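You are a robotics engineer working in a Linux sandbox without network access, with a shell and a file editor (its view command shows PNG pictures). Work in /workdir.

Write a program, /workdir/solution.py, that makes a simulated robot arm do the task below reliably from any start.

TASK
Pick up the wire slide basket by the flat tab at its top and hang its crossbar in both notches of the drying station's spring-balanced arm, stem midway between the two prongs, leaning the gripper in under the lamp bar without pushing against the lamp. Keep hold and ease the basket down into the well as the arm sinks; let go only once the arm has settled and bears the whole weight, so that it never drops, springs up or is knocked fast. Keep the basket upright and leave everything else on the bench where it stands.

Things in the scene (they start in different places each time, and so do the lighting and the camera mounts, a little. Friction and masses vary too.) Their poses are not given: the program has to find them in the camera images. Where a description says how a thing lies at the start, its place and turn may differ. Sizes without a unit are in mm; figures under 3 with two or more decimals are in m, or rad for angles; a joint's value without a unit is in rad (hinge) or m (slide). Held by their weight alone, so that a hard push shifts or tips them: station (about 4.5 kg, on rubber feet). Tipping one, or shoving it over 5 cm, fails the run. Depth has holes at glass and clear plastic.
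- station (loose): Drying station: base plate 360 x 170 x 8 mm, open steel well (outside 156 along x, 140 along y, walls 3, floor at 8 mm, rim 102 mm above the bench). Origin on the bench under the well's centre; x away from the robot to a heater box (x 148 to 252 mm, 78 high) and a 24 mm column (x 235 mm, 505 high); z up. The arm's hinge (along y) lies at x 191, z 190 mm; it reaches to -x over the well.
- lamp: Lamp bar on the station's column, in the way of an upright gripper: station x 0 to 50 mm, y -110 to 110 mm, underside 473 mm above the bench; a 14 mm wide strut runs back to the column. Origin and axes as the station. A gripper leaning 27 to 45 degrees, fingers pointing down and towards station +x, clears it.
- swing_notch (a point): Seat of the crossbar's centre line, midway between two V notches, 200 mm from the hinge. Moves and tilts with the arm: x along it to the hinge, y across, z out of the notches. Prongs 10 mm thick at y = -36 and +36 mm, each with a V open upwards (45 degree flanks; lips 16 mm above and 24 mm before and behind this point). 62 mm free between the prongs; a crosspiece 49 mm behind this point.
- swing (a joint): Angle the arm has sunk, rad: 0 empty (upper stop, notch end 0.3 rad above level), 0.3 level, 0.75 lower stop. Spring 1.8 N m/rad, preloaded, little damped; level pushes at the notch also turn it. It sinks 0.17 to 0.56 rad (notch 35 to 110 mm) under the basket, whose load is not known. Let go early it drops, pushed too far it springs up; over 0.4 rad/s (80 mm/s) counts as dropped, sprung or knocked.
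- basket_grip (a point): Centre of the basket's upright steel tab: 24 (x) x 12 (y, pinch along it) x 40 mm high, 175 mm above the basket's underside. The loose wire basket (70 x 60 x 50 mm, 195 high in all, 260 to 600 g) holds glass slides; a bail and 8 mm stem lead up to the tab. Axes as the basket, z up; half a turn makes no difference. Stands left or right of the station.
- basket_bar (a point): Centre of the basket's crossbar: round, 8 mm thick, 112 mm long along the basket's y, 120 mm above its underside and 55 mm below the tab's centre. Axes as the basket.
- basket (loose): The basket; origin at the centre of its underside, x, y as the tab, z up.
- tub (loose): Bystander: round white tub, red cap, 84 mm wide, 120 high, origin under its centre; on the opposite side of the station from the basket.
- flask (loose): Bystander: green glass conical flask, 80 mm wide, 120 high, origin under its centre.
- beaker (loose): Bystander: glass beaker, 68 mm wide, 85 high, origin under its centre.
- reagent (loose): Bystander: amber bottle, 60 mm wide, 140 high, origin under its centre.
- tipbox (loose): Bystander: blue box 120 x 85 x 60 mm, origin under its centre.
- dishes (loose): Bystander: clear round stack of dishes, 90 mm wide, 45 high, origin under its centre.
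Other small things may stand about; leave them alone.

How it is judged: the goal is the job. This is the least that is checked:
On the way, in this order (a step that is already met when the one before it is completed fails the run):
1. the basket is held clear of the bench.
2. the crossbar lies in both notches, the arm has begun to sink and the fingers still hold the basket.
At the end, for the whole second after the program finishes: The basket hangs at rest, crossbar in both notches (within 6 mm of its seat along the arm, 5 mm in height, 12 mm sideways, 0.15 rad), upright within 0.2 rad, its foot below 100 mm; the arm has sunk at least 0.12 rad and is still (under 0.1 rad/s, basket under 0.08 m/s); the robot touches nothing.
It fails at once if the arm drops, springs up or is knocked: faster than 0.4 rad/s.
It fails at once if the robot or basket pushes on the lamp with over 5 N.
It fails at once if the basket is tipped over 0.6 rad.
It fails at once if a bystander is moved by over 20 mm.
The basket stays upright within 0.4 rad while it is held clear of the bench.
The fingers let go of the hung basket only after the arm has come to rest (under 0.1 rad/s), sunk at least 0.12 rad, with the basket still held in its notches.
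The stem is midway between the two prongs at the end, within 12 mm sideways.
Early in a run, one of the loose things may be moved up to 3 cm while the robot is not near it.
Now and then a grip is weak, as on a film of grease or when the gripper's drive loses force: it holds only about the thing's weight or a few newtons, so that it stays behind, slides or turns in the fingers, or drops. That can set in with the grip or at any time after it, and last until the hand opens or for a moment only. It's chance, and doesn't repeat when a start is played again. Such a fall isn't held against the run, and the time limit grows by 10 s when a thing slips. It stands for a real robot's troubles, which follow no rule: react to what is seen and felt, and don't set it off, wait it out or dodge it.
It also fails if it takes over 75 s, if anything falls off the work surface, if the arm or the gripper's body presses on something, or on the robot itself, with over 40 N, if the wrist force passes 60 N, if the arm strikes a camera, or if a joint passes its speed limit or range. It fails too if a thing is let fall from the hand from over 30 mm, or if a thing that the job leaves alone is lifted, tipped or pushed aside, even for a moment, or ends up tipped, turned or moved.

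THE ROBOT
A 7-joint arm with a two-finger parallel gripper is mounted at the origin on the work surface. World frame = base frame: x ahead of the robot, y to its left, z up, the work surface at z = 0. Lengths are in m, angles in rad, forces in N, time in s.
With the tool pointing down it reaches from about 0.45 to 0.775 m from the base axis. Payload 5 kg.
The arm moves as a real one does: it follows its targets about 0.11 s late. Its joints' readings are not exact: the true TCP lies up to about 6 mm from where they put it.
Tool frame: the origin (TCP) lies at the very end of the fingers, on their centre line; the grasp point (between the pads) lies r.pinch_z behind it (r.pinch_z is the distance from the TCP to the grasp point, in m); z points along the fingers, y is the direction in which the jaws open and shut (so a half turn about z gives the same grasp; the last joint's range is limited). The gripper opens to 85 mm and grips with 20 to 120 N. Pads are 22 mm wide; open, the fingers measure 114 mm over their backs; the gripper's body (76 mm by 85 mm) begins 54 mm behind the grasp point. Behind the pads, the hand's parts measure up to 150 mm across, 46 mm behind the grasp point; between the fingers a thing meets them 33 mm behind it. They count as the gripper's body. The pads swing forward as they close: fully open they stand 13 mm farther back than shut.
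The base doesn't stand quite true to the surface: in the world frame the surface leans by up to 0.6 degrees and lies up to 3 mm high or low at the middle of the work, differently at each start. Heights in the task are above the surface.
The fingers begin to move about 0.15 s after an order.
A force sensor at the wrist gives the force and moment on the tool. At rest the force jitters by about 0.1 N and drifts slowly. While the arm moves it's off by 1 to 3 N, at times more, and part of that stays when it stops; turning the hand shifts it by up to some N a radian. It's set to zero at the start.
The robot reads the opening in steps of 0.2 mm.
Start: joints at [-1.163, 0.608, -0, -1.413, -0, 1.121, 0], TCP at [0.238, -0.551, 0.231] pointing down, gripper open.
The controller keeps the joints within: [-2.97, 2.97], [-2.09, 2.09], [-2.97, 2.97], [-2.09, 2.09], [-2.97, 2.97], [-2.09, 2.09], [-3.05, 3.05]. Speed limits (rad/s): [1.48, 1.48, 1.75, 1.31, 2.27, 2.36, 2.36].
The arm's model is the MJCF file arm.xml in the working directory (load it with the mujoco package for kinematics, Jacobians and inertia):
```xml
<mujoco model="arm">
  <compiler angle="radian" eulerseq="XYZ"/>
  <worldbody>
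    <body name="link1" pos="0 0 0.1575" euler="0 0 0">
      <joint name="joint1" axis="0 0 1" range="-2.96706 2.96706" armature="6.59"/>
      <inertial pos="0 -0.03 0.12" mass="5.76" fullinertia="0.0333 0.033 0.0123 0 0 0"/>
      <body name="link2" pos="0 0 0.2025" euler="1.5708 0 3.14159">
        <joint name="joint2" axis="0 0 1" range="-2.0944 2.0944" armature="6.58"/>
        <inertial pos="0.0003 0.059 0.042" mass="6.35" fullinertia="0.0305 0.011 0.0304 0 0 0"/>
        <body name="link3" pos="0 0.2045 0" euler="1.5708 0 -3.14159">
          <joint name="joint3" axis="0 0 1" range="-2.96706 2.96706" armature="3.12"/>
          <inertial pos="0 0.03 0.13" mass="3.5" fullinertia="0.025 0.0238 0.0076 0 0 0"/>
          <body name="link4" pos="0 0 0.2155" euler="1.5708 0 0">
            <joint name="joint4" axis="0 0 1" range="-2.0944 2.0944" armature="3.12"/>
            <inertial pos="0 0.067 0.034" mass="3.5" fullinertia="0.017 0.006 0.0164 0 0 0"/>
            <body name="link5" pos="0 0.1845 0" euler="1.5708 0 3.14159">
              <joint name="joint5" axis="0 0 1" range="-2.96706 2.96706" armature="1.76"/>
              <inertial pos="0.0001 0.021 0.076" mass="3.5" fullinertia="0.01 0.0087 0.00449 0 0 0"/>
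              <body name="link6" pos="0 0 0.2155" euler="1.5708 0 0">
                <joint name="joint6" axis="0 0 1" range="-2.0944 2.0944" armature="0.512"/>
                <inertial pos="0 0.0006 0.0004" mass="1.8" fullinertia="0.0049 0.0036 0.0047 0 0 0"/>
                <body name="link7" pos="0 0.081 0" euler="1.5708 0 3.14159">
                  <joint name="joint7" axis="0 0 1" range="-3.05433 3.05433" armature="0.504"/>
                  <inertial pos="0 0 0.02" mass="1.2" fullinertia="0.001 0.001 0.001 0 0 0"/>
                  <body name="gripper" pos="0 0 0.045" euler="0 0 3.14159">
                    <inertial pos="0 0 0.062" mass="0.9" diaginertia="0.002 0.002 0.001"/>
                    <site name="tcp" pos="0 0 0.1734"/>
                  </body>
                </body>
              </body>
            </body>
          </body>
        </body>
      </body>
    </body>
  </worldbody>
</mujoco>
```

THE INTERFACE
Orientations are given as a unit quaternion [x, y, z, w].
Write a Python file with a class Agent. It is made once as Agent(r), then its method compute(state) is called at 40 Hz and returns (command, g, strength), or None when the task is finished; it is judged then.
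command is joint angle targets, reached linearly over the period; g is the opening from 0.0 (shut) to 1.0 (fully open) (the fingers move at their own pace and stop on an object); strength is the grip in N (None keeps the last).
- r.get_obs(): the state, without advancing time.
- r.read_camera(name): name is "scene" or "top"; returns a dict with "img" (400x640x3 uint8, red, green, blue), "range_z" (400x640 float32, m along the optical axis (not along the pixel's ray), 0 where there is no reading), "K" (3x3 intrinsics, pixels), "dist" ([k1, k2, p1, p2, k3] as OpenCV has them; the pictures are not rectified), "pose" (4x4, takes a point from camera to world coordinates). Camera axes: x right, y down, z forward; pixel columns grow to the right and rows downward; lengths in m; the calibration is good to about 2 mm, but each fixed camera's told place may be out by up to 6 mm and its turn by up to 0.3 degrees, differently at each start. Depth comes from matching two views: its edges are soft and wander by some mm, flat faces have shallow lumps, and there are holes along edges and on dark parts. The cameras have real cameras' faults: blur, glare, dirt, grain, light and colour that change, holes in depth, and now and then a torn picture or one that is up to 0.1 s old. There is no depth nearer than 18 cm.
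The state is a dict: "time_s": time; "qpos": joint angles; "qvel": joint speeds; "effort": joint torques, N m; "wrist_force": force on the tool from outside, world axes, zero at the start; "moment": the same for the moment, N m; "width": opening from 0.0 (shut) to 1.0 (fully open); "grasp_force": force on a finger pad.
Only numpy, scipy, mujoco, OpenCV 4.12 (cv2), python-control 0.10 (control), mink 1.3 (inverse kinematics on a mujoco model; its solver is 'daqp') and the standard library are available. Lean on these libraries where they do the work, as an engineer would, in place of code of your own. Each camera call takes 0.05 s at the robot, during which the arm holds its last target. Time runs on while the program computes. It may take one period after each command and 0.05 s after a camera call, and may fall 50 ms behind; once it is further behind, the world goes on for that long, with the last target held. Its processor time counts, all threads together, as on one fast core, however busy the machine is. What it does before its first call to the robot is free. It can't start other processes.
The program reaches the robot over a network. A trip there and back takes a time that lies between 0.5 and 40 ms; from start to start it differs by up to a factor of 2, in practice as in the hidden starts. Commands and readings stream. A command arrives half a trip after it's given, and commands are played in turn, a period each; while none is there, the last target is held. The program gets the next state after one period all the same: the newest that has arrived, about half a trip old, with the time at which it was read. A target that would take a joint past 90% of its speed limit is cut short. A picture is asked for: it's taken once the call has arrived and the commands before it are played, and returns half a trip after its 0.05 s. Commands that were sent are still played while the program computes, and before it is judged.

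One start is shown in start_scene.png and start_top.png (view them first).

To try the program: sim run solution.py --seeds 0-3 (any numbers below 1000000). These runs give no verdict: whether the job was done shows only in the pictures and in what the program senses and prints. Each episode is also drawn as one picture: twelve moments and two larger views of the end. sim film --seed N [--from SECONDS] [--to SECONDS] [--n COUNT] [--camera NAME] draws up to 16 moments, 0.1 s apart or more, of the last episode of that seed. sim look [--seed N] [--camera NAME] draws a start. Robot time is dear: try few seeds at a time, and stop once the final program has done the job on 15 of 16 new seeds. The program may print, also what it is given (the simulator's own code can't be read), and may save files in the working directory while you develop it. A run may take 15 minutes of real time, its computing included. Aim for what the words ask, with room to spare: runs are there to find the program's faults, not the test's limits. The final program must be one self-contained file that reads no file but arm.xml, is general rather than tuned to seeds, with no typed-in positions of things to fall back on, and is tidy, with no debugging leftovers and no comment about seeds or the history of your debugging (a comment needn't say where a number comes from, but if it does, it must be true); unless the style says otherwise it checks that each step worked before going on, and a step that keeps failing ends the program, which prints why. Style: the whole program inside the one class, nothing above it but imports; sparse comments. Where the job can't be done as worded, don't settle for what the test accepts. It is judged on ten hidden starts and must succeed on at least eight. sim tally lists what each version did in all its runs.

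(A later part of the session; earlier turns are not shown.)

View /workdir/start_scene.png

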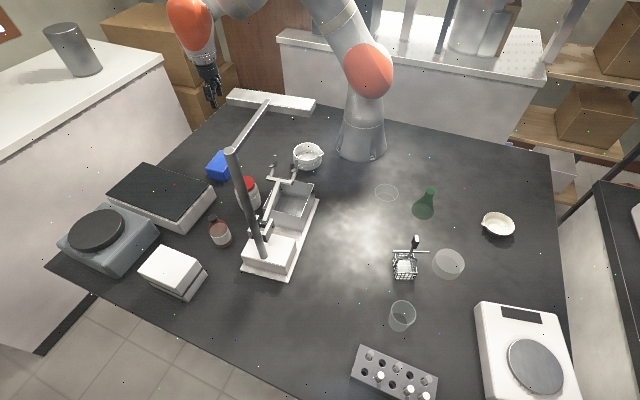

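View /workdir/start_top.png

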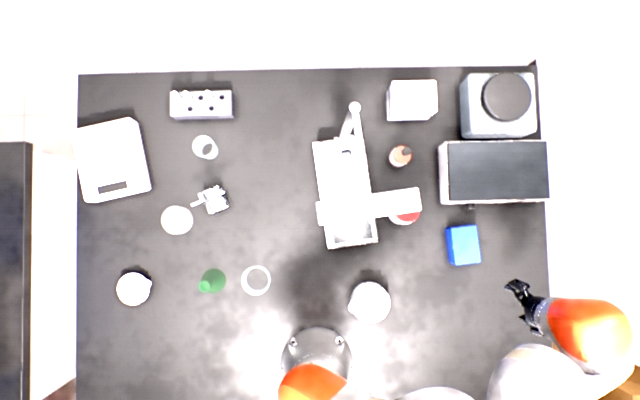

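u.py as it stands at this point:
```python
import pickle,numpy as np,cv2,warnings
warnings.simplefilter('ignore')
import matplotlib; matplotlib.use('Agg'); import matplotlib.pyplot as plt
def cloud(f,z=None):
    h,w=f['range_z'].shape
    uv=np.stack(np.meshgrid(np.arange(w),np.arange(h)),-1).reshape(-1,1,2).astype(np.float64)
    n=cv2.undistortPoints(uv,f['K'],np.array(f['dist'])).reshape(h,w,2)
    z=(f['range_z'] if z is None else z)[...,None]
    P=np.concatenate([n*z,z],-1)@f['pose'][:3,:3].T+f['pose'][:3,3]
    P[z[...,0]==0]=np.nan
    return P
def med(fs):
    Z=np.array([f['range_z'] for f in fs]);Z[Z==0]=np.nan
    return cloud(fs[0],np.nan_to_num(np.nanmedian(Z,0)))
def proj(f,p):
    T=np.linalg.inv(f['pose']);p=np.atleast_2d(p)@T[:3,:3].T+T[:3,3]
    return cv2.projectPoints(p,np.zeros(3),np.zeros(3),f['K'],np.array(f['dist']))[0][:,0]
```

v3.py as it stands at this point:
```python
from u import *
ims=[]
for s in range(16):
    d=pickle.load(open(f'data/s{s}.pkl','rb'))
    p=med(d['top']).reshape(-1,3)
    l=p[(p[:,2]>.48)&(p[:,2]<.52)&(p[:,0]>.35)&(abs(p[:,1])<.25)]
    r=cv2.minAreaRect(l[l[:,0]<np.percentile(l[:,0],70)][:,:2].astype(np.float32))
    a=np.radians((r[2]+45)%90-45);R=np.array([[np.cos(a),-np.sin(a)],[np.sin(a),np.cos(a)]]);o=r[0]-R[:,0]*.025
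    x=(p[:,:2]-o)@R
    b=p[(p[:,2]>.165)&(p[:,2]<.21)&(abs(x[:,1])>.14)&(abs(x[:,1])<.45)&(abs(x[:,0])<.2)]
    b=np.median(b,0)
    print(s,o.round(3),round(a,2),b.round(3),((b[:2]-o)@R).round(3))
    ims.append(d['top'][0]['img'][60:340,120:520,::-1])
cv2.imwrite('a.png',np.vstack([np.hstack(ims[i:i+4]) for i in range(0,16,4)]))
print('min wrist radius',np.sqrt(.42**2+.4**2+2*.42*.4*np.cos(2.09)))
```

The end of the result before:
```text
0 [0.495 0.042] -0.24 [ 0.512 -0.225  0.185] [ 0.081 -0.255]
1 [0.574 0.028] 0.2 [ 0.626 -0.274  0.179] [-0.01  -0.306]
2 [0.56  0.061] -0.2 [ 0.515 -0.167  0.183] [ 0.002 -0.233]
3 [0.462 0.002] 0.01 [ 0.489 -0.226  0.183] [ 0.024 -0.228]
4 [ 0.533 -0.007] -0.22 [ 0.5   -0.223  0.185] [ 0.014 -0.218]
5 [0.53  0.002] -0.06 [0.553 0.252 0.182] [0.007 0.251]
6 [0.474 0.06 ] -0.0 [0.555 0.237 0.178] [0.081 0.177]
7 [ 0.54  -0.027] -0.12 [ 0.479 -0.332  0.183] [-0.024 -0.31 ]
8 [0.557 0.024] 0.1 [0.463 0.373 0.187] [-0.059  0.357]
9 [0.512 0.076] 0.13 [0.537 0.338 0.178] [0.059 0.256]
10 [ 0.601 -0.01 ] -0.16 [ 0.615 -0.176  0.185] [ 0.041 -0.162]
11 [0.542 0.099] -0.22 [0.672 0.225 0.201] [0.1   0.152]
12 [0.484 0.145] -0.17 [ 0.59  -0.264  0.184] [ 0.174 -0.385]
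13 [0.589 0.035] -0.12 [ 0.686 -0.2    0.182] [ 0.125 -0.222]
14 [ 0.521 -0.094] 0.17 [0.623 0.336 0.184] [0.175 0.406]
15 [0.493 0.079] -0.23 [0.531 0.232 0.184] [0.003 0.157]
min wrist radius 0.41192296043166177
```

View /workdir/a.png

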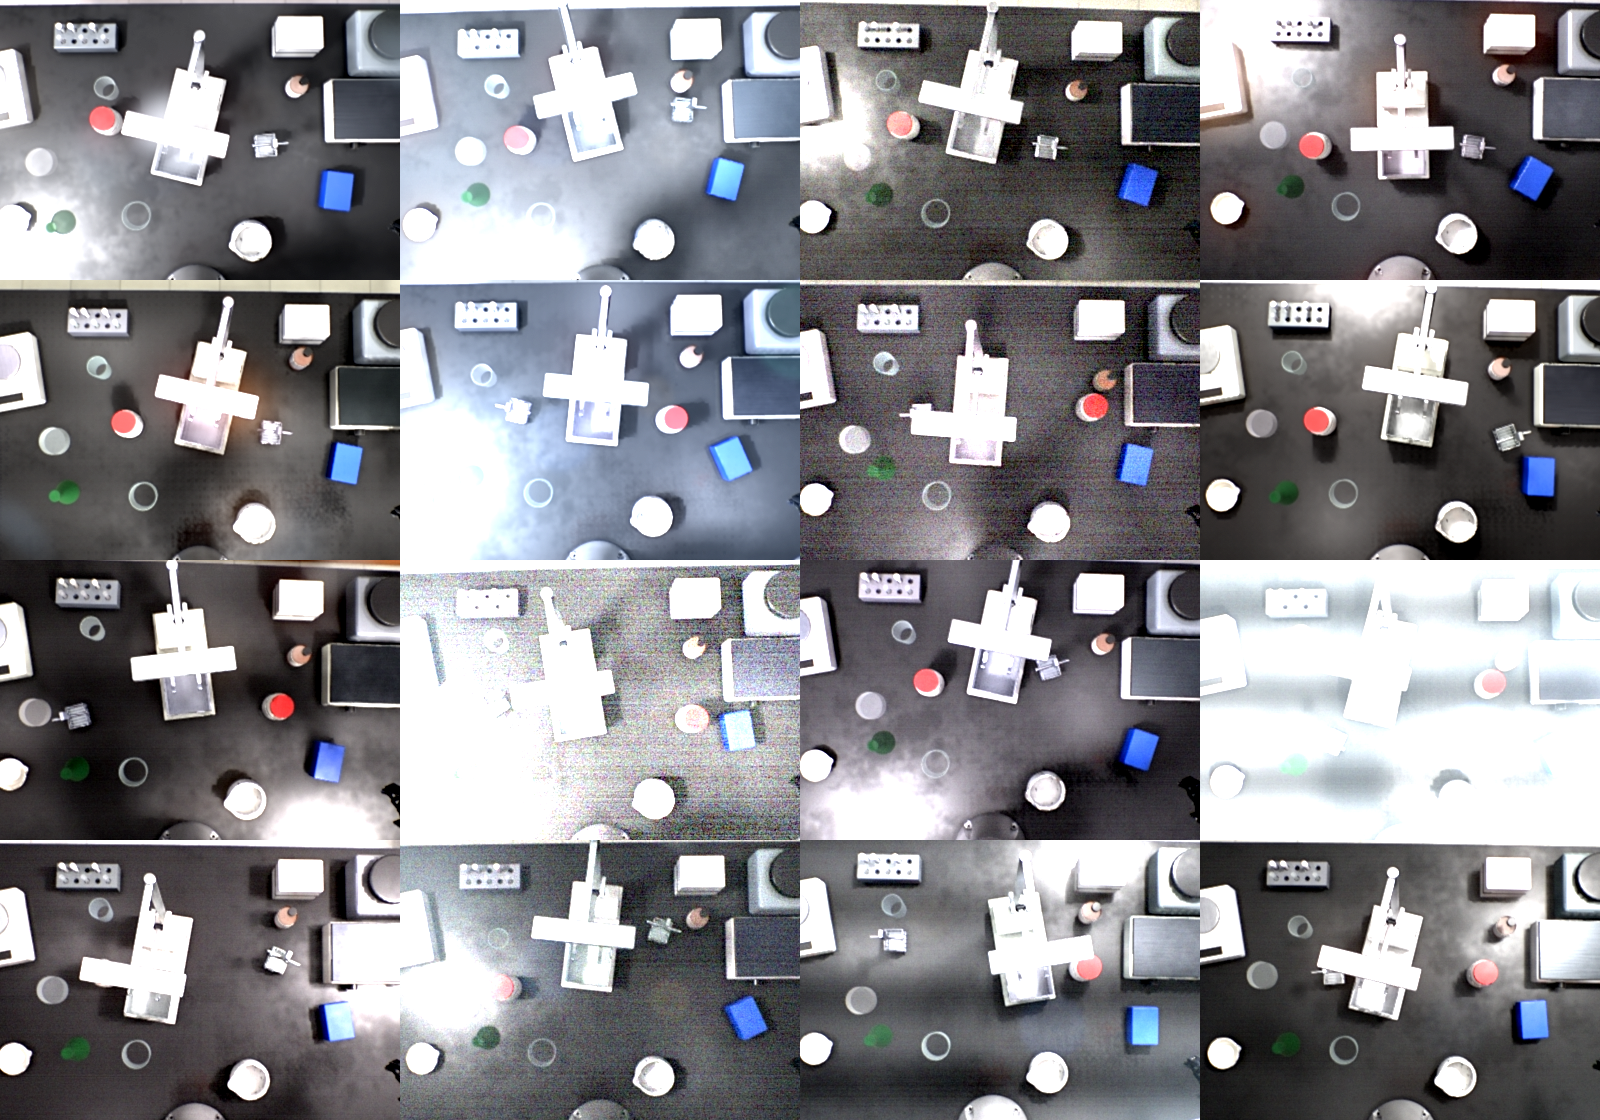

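```bash
cd /workdir; cat > v4.py <<'E'
from u import *
B={5:(.553,.252),6:(.555,.237),8:(.463,.373),9:(.537,.338),11:(.672,.225),14:(.623,.336),15:(.531,.232),10:(.615,-.176)}
fig,ax=plt.subplots(3,8,figsize=(24,10))
for i,(s,b) in enumerate(B.items()):
    d=pickle.load(open(f'data/s{s}.pkl','rb'))
    u,v=proj(d['scene'][0],[*b,.1])[0].astype(int); sl=np.s_[v-40:v+40,u-35:u+35]
    ax[0,i].imshow(np.mean([f['img'] for f in d['scene']],0).astype(np.uint8)[sl],interpolation='bicubic');ax[0,i].set_title(s)
    ax[1,i].imshow(med(d['scene'])[sl][...,2],cmap='turbo',vmin=0,vmax=.22)
    u,v=proj(d['top'][0],[*b,.1])[0].astype(int); sl=np.s_[v-35:v+35,u-35:u+35]
    ax[2,i].imshow(med(d['top'])[sl][...,2],cmap='turbo',vmin=0,vmax=.22)
plt.tight_layout();plt.savefig('a.png',dpi=80)
E
python v4.py; sim look --seed 14; ls pics
```

View /workdir/a.png

```text
picture: /workdir/pics/look_1.png
look_1.png
```

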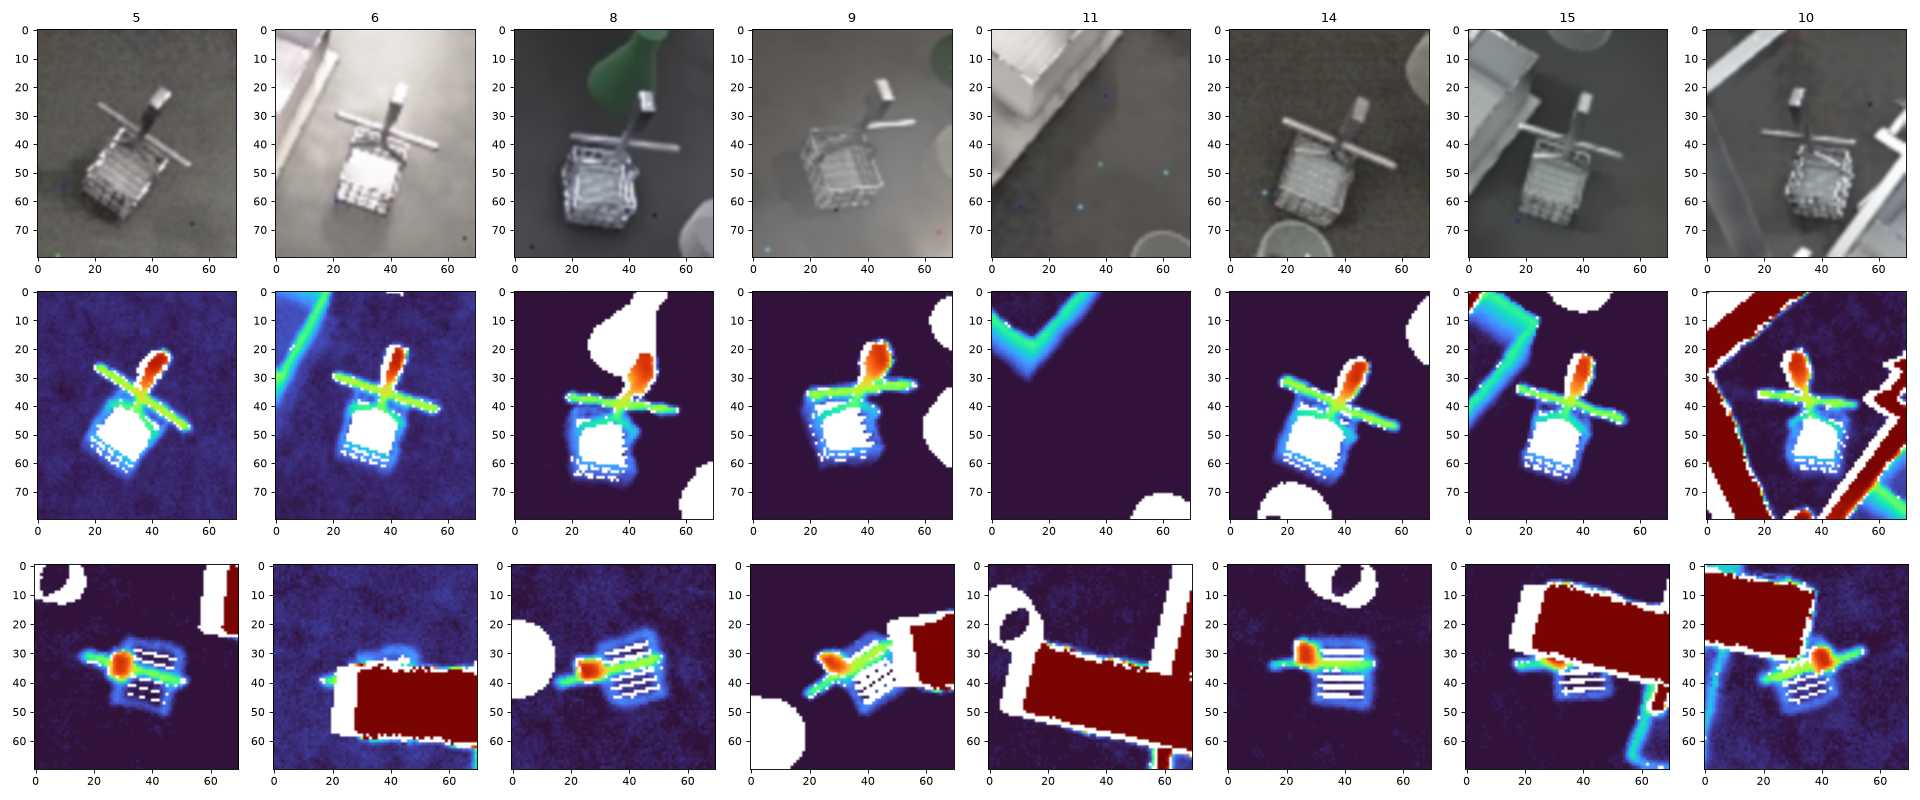

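```bash
cd /workdir; mkdir -p parts; cat > parts/a.py <<'E'
import cv2
import mink
import mujoco
import numpy as np
from scipy.optimize import least_squares
from scipy.spatial import cKDTree
from scipy.spatial.transform import Rotation, Slerp


class Agent:
    """Hangs the slide basket on the drying station's spring arm.

    Poses are 4x4 matrices in the bench frame (z = 0 on the measured surface). The job is a
    generator that yields once per control period.
    """

    class Stop(Exception):
        """The job cannot go on."""

    class Retry(Exception):
        """This attempt failed, but another may work."""

    DT = 0.025
    CAMERAS = ("top", "scene")
    JOINT_SPEED = np.array([1.48, 1.48, 1.75, 1.31, 2.27, 2.36, 2.36])
    FULL_WIDTH = 0.085
    BAR_Z, TAB_Z = 0.120, 0.175
    HINGE_X, HINGE_Z, ARM, LEVEL, SPRING = 0.191, 0.190, 0.200, 0.3, 1.8
    LAMP_TOP = 0.497
    # Station frame, (low corner, high corner): lamp, strut, column, heater, four well walls.
    STATION = np.array([
        [[0, -110, 473], [50, 110, 497]], [[50, -7, 483], [235, 7, 497]],
        [[223, -12, 78], [247, 12, 505]], [[148, -72, 0], [252, 72, 78]],
        [[-78, -70, 0], [-75, 70, 102]], [[75, -70, 0], [78, 70, 102]],
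        [[-78, -70, 0], [78, -67, 102]], [[-78, 67, 0], [78, 70, 102]]]) / 1000

    # ---- geometry ----

    @staticmethod
    def pose(x=0.0, y=0.0, z=0.0, yaw=0.0):
        c, s = np.cos(yaw), np.sin(yaw)
        return np.array([[c, -s, 0, x], [s, c, 0, y], [0, 0, 1, z], [0, 0, 0, 1.0]])

    @staticmethod
    def apply(T, points):
        return points @ T[:3, :3].T + T[:3, 3]

    @staticmethod
    def yaw_of(T):
        return np.arctan2(T[1, 0], T[0, 0])

    @staticmethod
    def box_distance(points, boxes):
        """Signed distance from each point to the nearest box."""
        d = np.abs(points[:, None] - boxes.mean(1)) - (boxes[:, 1] - boxes[:, 0]) / 2
        return (np.linalg.norm(np.maximum(d, 0), axis=2) + np.minimum(d.max(2), 0)).min(1)

    # ---- perception ----

    def capture(self, name, frames=3):
        """Median depth of a few pictures, as points in the camera frame (NaN at holes)."""
        shots = [self.r.read_camera(name) for _ in range(frames)]
        stack = np.sort([np.nan_to_num(s["range_z"]) for s in shots], axis=0)
        holes = (stack <= 0).sum(0)
        middle = np.minimum((frames + holes - 1) // 2, frames - 1)
        depth = np.take_along_axis(stack, middle[None], 0)[0]
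        depth[depth <= 0] = np.nan
        if name not in self.cams:
            K, dist = np.array(shots[0]["K"], float), np.array(shots[0]["dist"], float)
            pixels = np.indices(depth.shape, np.float32)[::-1].reshape(2, -1).T.copy()
            rays = cv2.undistortPoints(pixels[:, None], K, dist).reshape(*depth.shape, 2)
            self.cams[name] = {"K": K, "dist": dist, "pose": np.array(shots[0]["pose"], float),
                               "rays": np.dstack([rays, np.ones_like(depth)])}
        return self.cams[name]["rays"] * depth[..., None]

    def level(self, points):
        """The transform that puts the bench, as seen in these world points, at z = 0."""
        p = points[::4, ::4].reshape(-1, 3)
        p = p[(np.abs(p[:, 2]) < 0.03) & (np.hypot(p[:, 0], p[:, 1]) < 0.9)]
        if len(p) < 500:
            raise self.Stop("the bench is not in view")
        A = np.c_[p[:, :2], np.ones(len(p))]
        plane = least_squares(lambda w: A @ w - p[:, 2], [0, 0, np.median(p[:, 2])],
                              loss="cauchy", f_scale=0.002).x
        T = self.pose(z=-plane[2])
        T[:3, :3] = Rotation.from_rotvec([-plane[1], plane[0], 0]).as_matrix()
        return T

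    def calibrate(self):
        """Levels both cameras on the bench and lets them meet halfway at the station."""
        levels, seen = [], []
        for name in self.CAMERAS:
            points = self.capture(name)
            cam = self.cams[name]
            levels.append(self.level(self.apply(cam["pose"], points)))
            cam["pose"] = levels[-1] @ cam["pose"]
            cam["points"] = points
        self.to_world = np.linalg.inv(np.mean(levels, 0))
        self.to_world[:3, :3] = Rotation.from_matrix(self.to_world[:3, :3]).as_matrix()
        for name in self.CAMERAS:
            seen.append(self.find_station([self.view(name, self.cams[name].pop("points"))]))
        centre = np.mean([T[:3, 3] for T in seen], 0)
        shifts = [centre - T[:3, 3] for T in seen]
        for name, shift in zip(self.CAMERAS, shifts):
            # A larger difference means that the station moved between the pictures.
            if np.linalg.norm(shift) < 0.011:
                self.cams[name]["pose"][:3, 3] += shift

    def view(self, name, points):
        """A camera's points in the bench frame, without the robot and its soft edges."""
        cam = self.cams[name]
        cloud = self.apply(cam["pose"], points)
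        centres, radii = self.spheres(self.state["qpos"])
        raised = (cloud[..., 2] > 0.06) & (np.hypot(cloud[..., 0], cloud[..., 1]) < 1.0)
        p = cloud[raised]
        near = np.zeros(len(p), bool)
        for centre, radius in zip(centres, radii):
            near |= ((p - centre) ** 2).sum(1) < (radius + 0.02) ** 2
        robot = np.zeros(raised.shape, np.uint8)
        robot[raised] = near
        cloud[cv2.dilate(robot, np.ones((5, 5), np.uint8)) > 0] = np.nan
        return {"cam": cam, "cloud": cloud}

    def look(self):
        return [self.view(name, self.capture(name)) for name in self.CAMERAS]

    def find_station(self, views):
        p = np.concatenate([v["cloud"].reshape(-1, 3) for v in views])
        p = p[(p[:, 2] > 0.03) & (p[:, 2] < 0.52) & (np.hypot(p[:, 0], p[:, 1]) < 0.95) & (p[:, 0] > 0)]
        top = p[np.abs(p[:, 2] - self.LAMP_TOP) < 0.006]
        if len(top) < 200:
            raise self.Retry("the station's lamp is not in view")
        top = top[::len(top) // 200]

        def distance(w, points):
            local = self.apply(np.linalg.inv(self.pose(w[0], w[1], 0, w[2])), points)
            return self.box_distance(local, self.STATION)

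        centre = np.median(top, 0)
        starts = [(centre[0] - back * np.cos(a), centre[1] - back * np.sin(a), a)
                  for a in np.arange(-np.pi, np.pi, 0.1) for back in (0.03, 0.06, 0.09)]
        w = min(starts, key=lambda w: np.minimum(np.abs(distance(w, top)), 0.03).sum())
        w = least_squares(distance, w, args=(top,), loss="soft_l1", f_scale=0.005).x
        p = p[::max(1, len(p) // 12000)]
        p = p[np.abs(distance(w, p)) < 0.012]
        w = least_squares(distance, w, args=(p,), loss="cauchy", f_scale=0.002, ftol=1e-5).x
        if np.mean(np.abs(distance(w, top)) < 0.008) < 0.75:
            raise self.Retry("the station was not recognised")
        return self.pose(w[0], w[1], 0, w[2])

    def depth_gap(self, view, points):
        """How far the seen surface lies behind each point, along the camera's axis."""
        cam = view["cam"]
        to_cam = np.linalg.inv(cam["pose"])
        p = self.apply(to_cam, points.reshape(-1, 3))
        n = p[:, :2] / p[:, 2:]
        r2 = (n ** 2).sum(1, keepdims=True)
        k1, k2, _, _, k3 = cam["dist"]
        uv = n * (1 + r2 * (k1 + r2 * (k2 + r2 * k3))) * np.diag(cam["K"])[:2] + cam["K"][:2, 2]
        u, v = np.clip(np.rint(uv), 0, np.array(view["cloud"].shape[1::-1]) - 1).astype(int).T
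        return (self.apply(to_cam, view["cloud"][v, u])[:, 2] - p[:, 2]).reshape(points.shape[:-1])

    def find_basket(self, views, z=0.0, near=None):
        """Pose of the upright basket whose underside is at height z, or None."""
        bar = [(0, y, 0.122) for y in np.linspace(-0.05, 0.05, 11)]
        tab = [(x, 0, h) for x in (-0.006, 0.006) for h in (0.165, 0.18, 0.192)]
        free = [(x, y, 0.112) for x in (-0.024, 0.024) for y in (-0.045, -0.025, 0.025, 0.045)]
        free += [(0, y, 0.112) for y in (-0.075, 0.075)] + [(0, y, 0.18) for y in (-0.03, 0.03)]
        solid = len(bar) + len(tab)
        probes = np.array(bar + tab + free)

        p = np.concatenate([v["cloud"].reshape(-1, 3) for v in views])
        p = p[(p[:, 2] > z + 0.095) & (p[:, 2] < z + 0.205)]
        if near is None:
            local = self.apply(np.linalg.inv(self.station), p)
            p = p[(np.hypot(p[:, 0], p[:, 1]) < 0.85) & (p[:, 0] > 0.1)
                  & ((np.abs(local[:, 1]) > 0.09) | (np.abs(local[:, 0] - 0.085) > 0.19))]
        else:
            p = p[np.linalg.norm(p[:, :2] - near[:2], axis=1) < 0.04]
        if len(p) < 10:
            return None
        cells = np.unique(np.rint(p[:, :2] / 0.004), axis=0) * 0.004
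        places = np.c_[cells, np.full(len(cells), z)]
        yaws = np.arange(-np.pi / 2, np.pi / 2, 0.13)
        turned = np.array([self.apply(self.pose(yaw=a), probes) for a in yaws])

        def score(gap):
            hit, through = np.abs(gap) < 0.028, gap > 0.045
            return (hit[..., :solid].sum(-1) - through[..., :solid].sum(-1)
                    - 2 * hit[..., solid:].sum(-1))

        on_tab = sum((np.abs(self.depth_gap(v, places[:, None] + probes[len(bar):solid])) < 0.028).sum(1)
                     for v in views)
        places = places[np.argsort(-on_tab)[:200]]
        scores = sum(score(self.depth_gap(v, places[:, None, None] + turned)) for v in views)
        i, j = np.unravel_index(scores.argmax(), scores.shape)
        self.dbg = scores.max()
        if scores[i, j] < 7:
            return None
        return self.refine_basket(views, places[i], yaws[j])

    def refine_basket(self, views, place, yaw):
        """Centres the basket's skeleton in its blurred outline; depth counts for little."""
        skeleton = np.concatenate(
            [np.linspace((0, -0.053, 0.12), (0, 0.053, 0.12), 107),
             np.linspace((0, 0, 0.08), (0, 0, 0.16), 80)]
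            + [np.linspace((0, y, 0.05), (0, 0, 0.08), 30) for y in (-0.03, 0.03)]
            + [np.linspace((x, 0, 0.16), (x, 0, 0.191), 32) for x in np.linspace(-0.006, 0.006, 9)])

        def flatten(view, points):
            to_cam = np.linalg.inv(view["cam"]["pose"])
            p = self.apply(to_cam, points)
            return np.c_[p[:, :2] / p[:, 2:] * self.apply(to_cam, place + (0, 0, 0.15))[2], 0.12 * p[:, 2]]

        def residual(w, seen):
            model = self.apply(self.pose(w[0], w[1], place[2], w[2]), skeleton)
            return [cKDTree(flatten(v, model)).query(p)[0] for v, p in zip(views, seen)]

        seen = []
        for v in views:
            p = v["cloud"].reshape(-1, 3) - place
            keep = (p[:, 2] > 0.085) & (p[:, 2] < 0.21) & (np.hypot(p[:, 0], p[:, 1]) < 0.08)
            seen.append(flatten(v, p[keep] + place))
        w = np.array([place[0], place[1], yaw])
        for gate in (0.016, 0.012):
            close = [p[d < gate] for p, d in zip(seen, residual(w, seen))]
            w = least_squares(lambda w: np.concatenate(residual(w, close)), w,
                              x_scale=(0.001, 0.001, 0.02), loss="soft_l1", f_scale=0.006, ftol=1e-5).x
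        return self.pose(w[0], w[1], place[2], w[2])

    # ---- kinematics ----

    def hand_at(self, q):
        self.config.update(np.asarray(q, float))
        return np.linalg.inv(self.to_world) @ self.config.get_transform_frame_to_world("tcp", "site").as_matrix()

    def hand_spheres(self, hand):
        """Spheres round the fingers, the gripper's body, the flange and the wrist."""
        local = np.array([(0, y, -back, radius) for ys, back, radius in (
            ((-0.035, 0.035), 0.015, 0.018), ((-0.04, 0.04), 0.04, 0.02), ((-0.05, 0.05), 0.065, 0.025),
            ((-0.01, 0.01), 0.095, 0.04), ((-0.01, 0.01), 0.125, 0.04), ((0,), 0.155, 0.043),
            ((0,), 0.185, 0.05), ((0,), 0.218, 0.06), ((0,), 0.2994, 0.08)) for y in ys])
        return self.apply(hand, local[:, :3]), local[:, 3]

    def spheres(self, q):
        centres, radii = self.hand_spheres(self.hand_at(q))
        shoulder, elbow, wrist = (self.config.data.body(n).xpos for n in ("link2", "link4", "link6"))
        links = np.concatenate([np.linspace((0, 0, 0), shoulder, 5), np.linspace(shoulder, elbow, 7),
                                np.linspace(elbow, wrist, 7)])
        sizes = np.r_[np.full(5, 0.12), np.full(7, 0.11), np.linspace(0.10, 0.075, 7)]
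        return np.r_[centres, self.apply(np.linalg.inv(self.to_world), links)], np.r_[radii, sizes]
E
cat > t1.py <<'E'
from u import *
import time,mink,mujoco,sys
exec(open('parts/a.py').read())
class R:
    pinch_z=.0187
    def __init__(s,d): s.d=d;s.i=0
    def read_camera(s,n): s.i+=1; return s.d[n][s.i%5]
def mk(s):
    a=Agent();a.r=R(pickle.load(open(f'data/s{s}.pkl','rb')));a.cams={};a.to_world=np.eye(4)
    a.config=mink.Configuration(mujoco.MjModel.from_xml_path('arm.xml'));a.state={'qpos':np.array([-1.163,.608,0,-1.413,0,1.121,0])}
    return a
f=lambda T:None if T is None else np.array([T[0,3]*1e3,T[1,3]*1e3,np.degrees(Agent.yaw_of(T))]).round(1)
np.set_printoptions(suppress=True)
fig,ax=plt.subplots(4,8,figsize=(22,12));ax=ax.ravel()
for s in range(16):
    a=mk(s);t=time.process_time();a.calibrate();t1=time.process_time();v=a.look();a.station=a.find_station(v);t2=time.process_time();b=a.find_basket(v);sc=a.dbg;t3=time.process_time()
    sh=[(a.cams[n]['pose']-a.r.d[n][0]['pose'])[:3,3]*1e3 for n in a.CAMERAS]
    print(s,f(a.station),'dyaw',(f(a.find_station(v[:1]))-f(a.find_station(v[1:])))[2].round(2),sh[0].round(1),sh[1].round(1),'B',f(b),sc,[ (None if x is None else (f(x)-f(b)).round(1)) for x in (a.find_basket(v[:1]),a.find_basket(v[1:]))], (np.linalg.inv(a.station)@b)[:2,3].round(3),np.round([t1-t,t2-t1,t3-t2],2))
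    for k,n in enumerate(a.CAMERAS):
        fr=dict(a.r.d[n][0],pose=a.cams[n]['pose']);A=ax[2*s+k];A.imshow(np.mean([x['img'] for x in a.r.d[n]],0).astype(np.uint8))
        for seg in ([[0,-.056,.12],[0,.056,.12]],[[-.012,-.006,.195],[.012,-.006,.195],[.012,.006,.195],[-.012,.006,.195],[-.012,-.006,.195]],[[-.035,-.03,.05],[.035,-.03,.05],[.035,.03,.05],[-.035,.03,.05],[-.035,-.03,.05]]):
            uv=proj(fr,a.apply(b,np.array(seg)));A.plot(*uv.T,'r',lw=.8)
        u,w=proj(fr,a.apply(b,np.array([0,0,.11])))[0];A.set_xlim(u-28,u+28);A.set_ylim(w+28,w-28);A.axis('off')
plt.tight_layout();plt.savefig('a.png',dpi=80)
E
OMP_NUM_THREADS=1 python t1.py
```

View /workdir/a.png

```text
0 [487.7  43.6 -14.2] dyaw 1.0 [-7.2  7.5 -4.1] [ 1.9  9.3 -3.7] B [ 505.7 -225.7    4.7] 11 [array([-0.1,  0. , -0.3]), None] [ 0.083 -0.257] [1.47 0.52 0.31]
1 [574.4  24.1  12.7] dyaw 0.0 [-10.7   0.1   4. ] [-7.7  7.7  5.5] B [ 627.9 -280.7   -8.3] 25 [array([-1.2, -0.4,  1.9]), array([ 1.4,  1.7, -0.8])] [-0.015 -0.309] [1.55 0.55 0.2 ]
2 [557.7  66.6 -11.8] dyaw 0.6 [ 2.  11.  -5.6] [6.9 9.5 1.3] B [ 509.4 -165.6   -8.9] 15 [array([-0.2, -0.1,  0.5]), None] [ 0.    -0.237] [1.23 0.83 0.29]
3 [470.9   4.    2.2] dyaw 0.3 [11.7  0.1  0.2] [ 9.6 -0.1 -2.7] B [ 491.8 -224.8   -8.1] 19 [array([-0.8, -0.6, -0.6]), array([1.5, 1.1, 0.3])] [ 0.012 -0.23 ] [0.99 0.5  0.14]
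4 [529.7  -6.1 -12.2] dyaw -0.3 [-9.5 -2.8 -1.2] [-8.  -1.  -4.2] B [ 499.  -224.9   -5.8] 23 [array([-0.4,  0.5,  0. ]), array([ 0.7,  0.4, -0.1])] [ 0.016 -0.22 ] [1.77 0.74 0.25]
5 [536.3   6.6  -6.3] dyaw -0.4 [ 0.6 10.3  3.4] [-3.2  7.6 -4.8] B [553.5 253.3 -15. ] 28 [array([ 0.2,  1.2, -0.5]), array([ 0. , -0.6,  0.5])] [-0.01   0.247] [1.31 0.61 0.3 ]
6 [479.8  62.2  -3.6] dyaw 1.1 [-5.9 -1.9 -9. ] [-7.7 -0.1 -4.2] B [547.3 237.5   3.3] 14 [None, array([-0.1,  0.1, -0.3])] [0.056 0.179] [1.24 0.5  0.24]
7 [543.5 -19.7  -8.2] dyaw 0.5 [ 8.3 11.2 -1.1] [ 3.7  5.9 -6.7] B [ 479.  -331.8   18.8] 14 [array([-0.3,  1.1,  0.4]), None] [-0.019 -0.318] [1.69 0.91 0.28]
8 [560.9  23.1   7.9] dyaw 0.1 [-2.1 -1.5 -3.9] [-2.5 -2.9  3. ] B [465.7 375.8  15.9] 25 [array([ 0.2, -0.8, -0.7]), array([-0.3,  0.2,  0.8])] [-0.046  0.362] [1.6  0.69 0.26]
9 [503.7  73.4   7.7] dyaw 0.2 [-13.4  -6.1   5.2] [1.7 1.3 5.2] B [530.6 337.1  32.9] 27 [array([ 0.2, -0.3, -2.3]), array([-0.3,  0.1,  1.5])] [0.062 0.258] [1.59 0.63 0.3 ]
10 [599.5  -1.1 -10.5] dyaw 0.4 [-9.7 11.7 -6.2] [-3.5  2.7 -2.7] B [ 615.9 -174.8   17.5] 20 [array([-1.2,  0.8, -0.8]), array([1.3, 0.5, 0.2])] [ 0.048 -0.168] [2.17 0.79 0.29]
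11 [543.7  95.2 -13.5] dyaw 0.2 [ 1.  -8.2 -1.1] [ 1.  -0.9 10.9] B [392.4 230.8 -23.8] 28 [array([ 0.6, -2.2,  0.4]), array([-1.5,  0.9, -0.7])] [-0.179  0.097] [1.67 0.79 0.18]
12 [489.2 142.3  -9.5] dyaw 0.4 [12.5 -5.1 -1.6] [ 8.4 -3.6 -5.3] B [ 596.6 -267.9  -23.8] 22 [array([-0.9, -1.8, -0.6]), array([3.8, 5. , 1.9])] [ 0.174 -0.387] [1.83 0.73 0.2 ]
13 [585.1  35.4  -7.1] dyaw 0.4 [-6.2  2.7  2.4] [ 1.2  2.3 -3.3] B [ 685.8 -202.8  -18.2] 15 [array([-1.1,  1.5, -0.8]), None] [ 0.129 -0.224] [1.8  0.69 0.29]
14 [522.5 -98.3  10.3] dyaw -0.4 [ 4.4 -7.4 -0.4] [5.2 1.4 1.3] B [626.2 338.5  -0.2] 25 [array([-0.1, -0.7,  0.4]), array([-0.1,  0.2, -0.1])] [0.18  0.411] [1.64 0.73 0.32]
15 [491.   83.7 -13.5] dyaw 0.9 [-3.6 11.4  4.7] [ 3.7 12.2  5.9] B [535.6 233.9   5.8] 17 [None, array([0.3, 0. , 0.1])] [0.008 0.156] [1.41 0.65 0.27]
```

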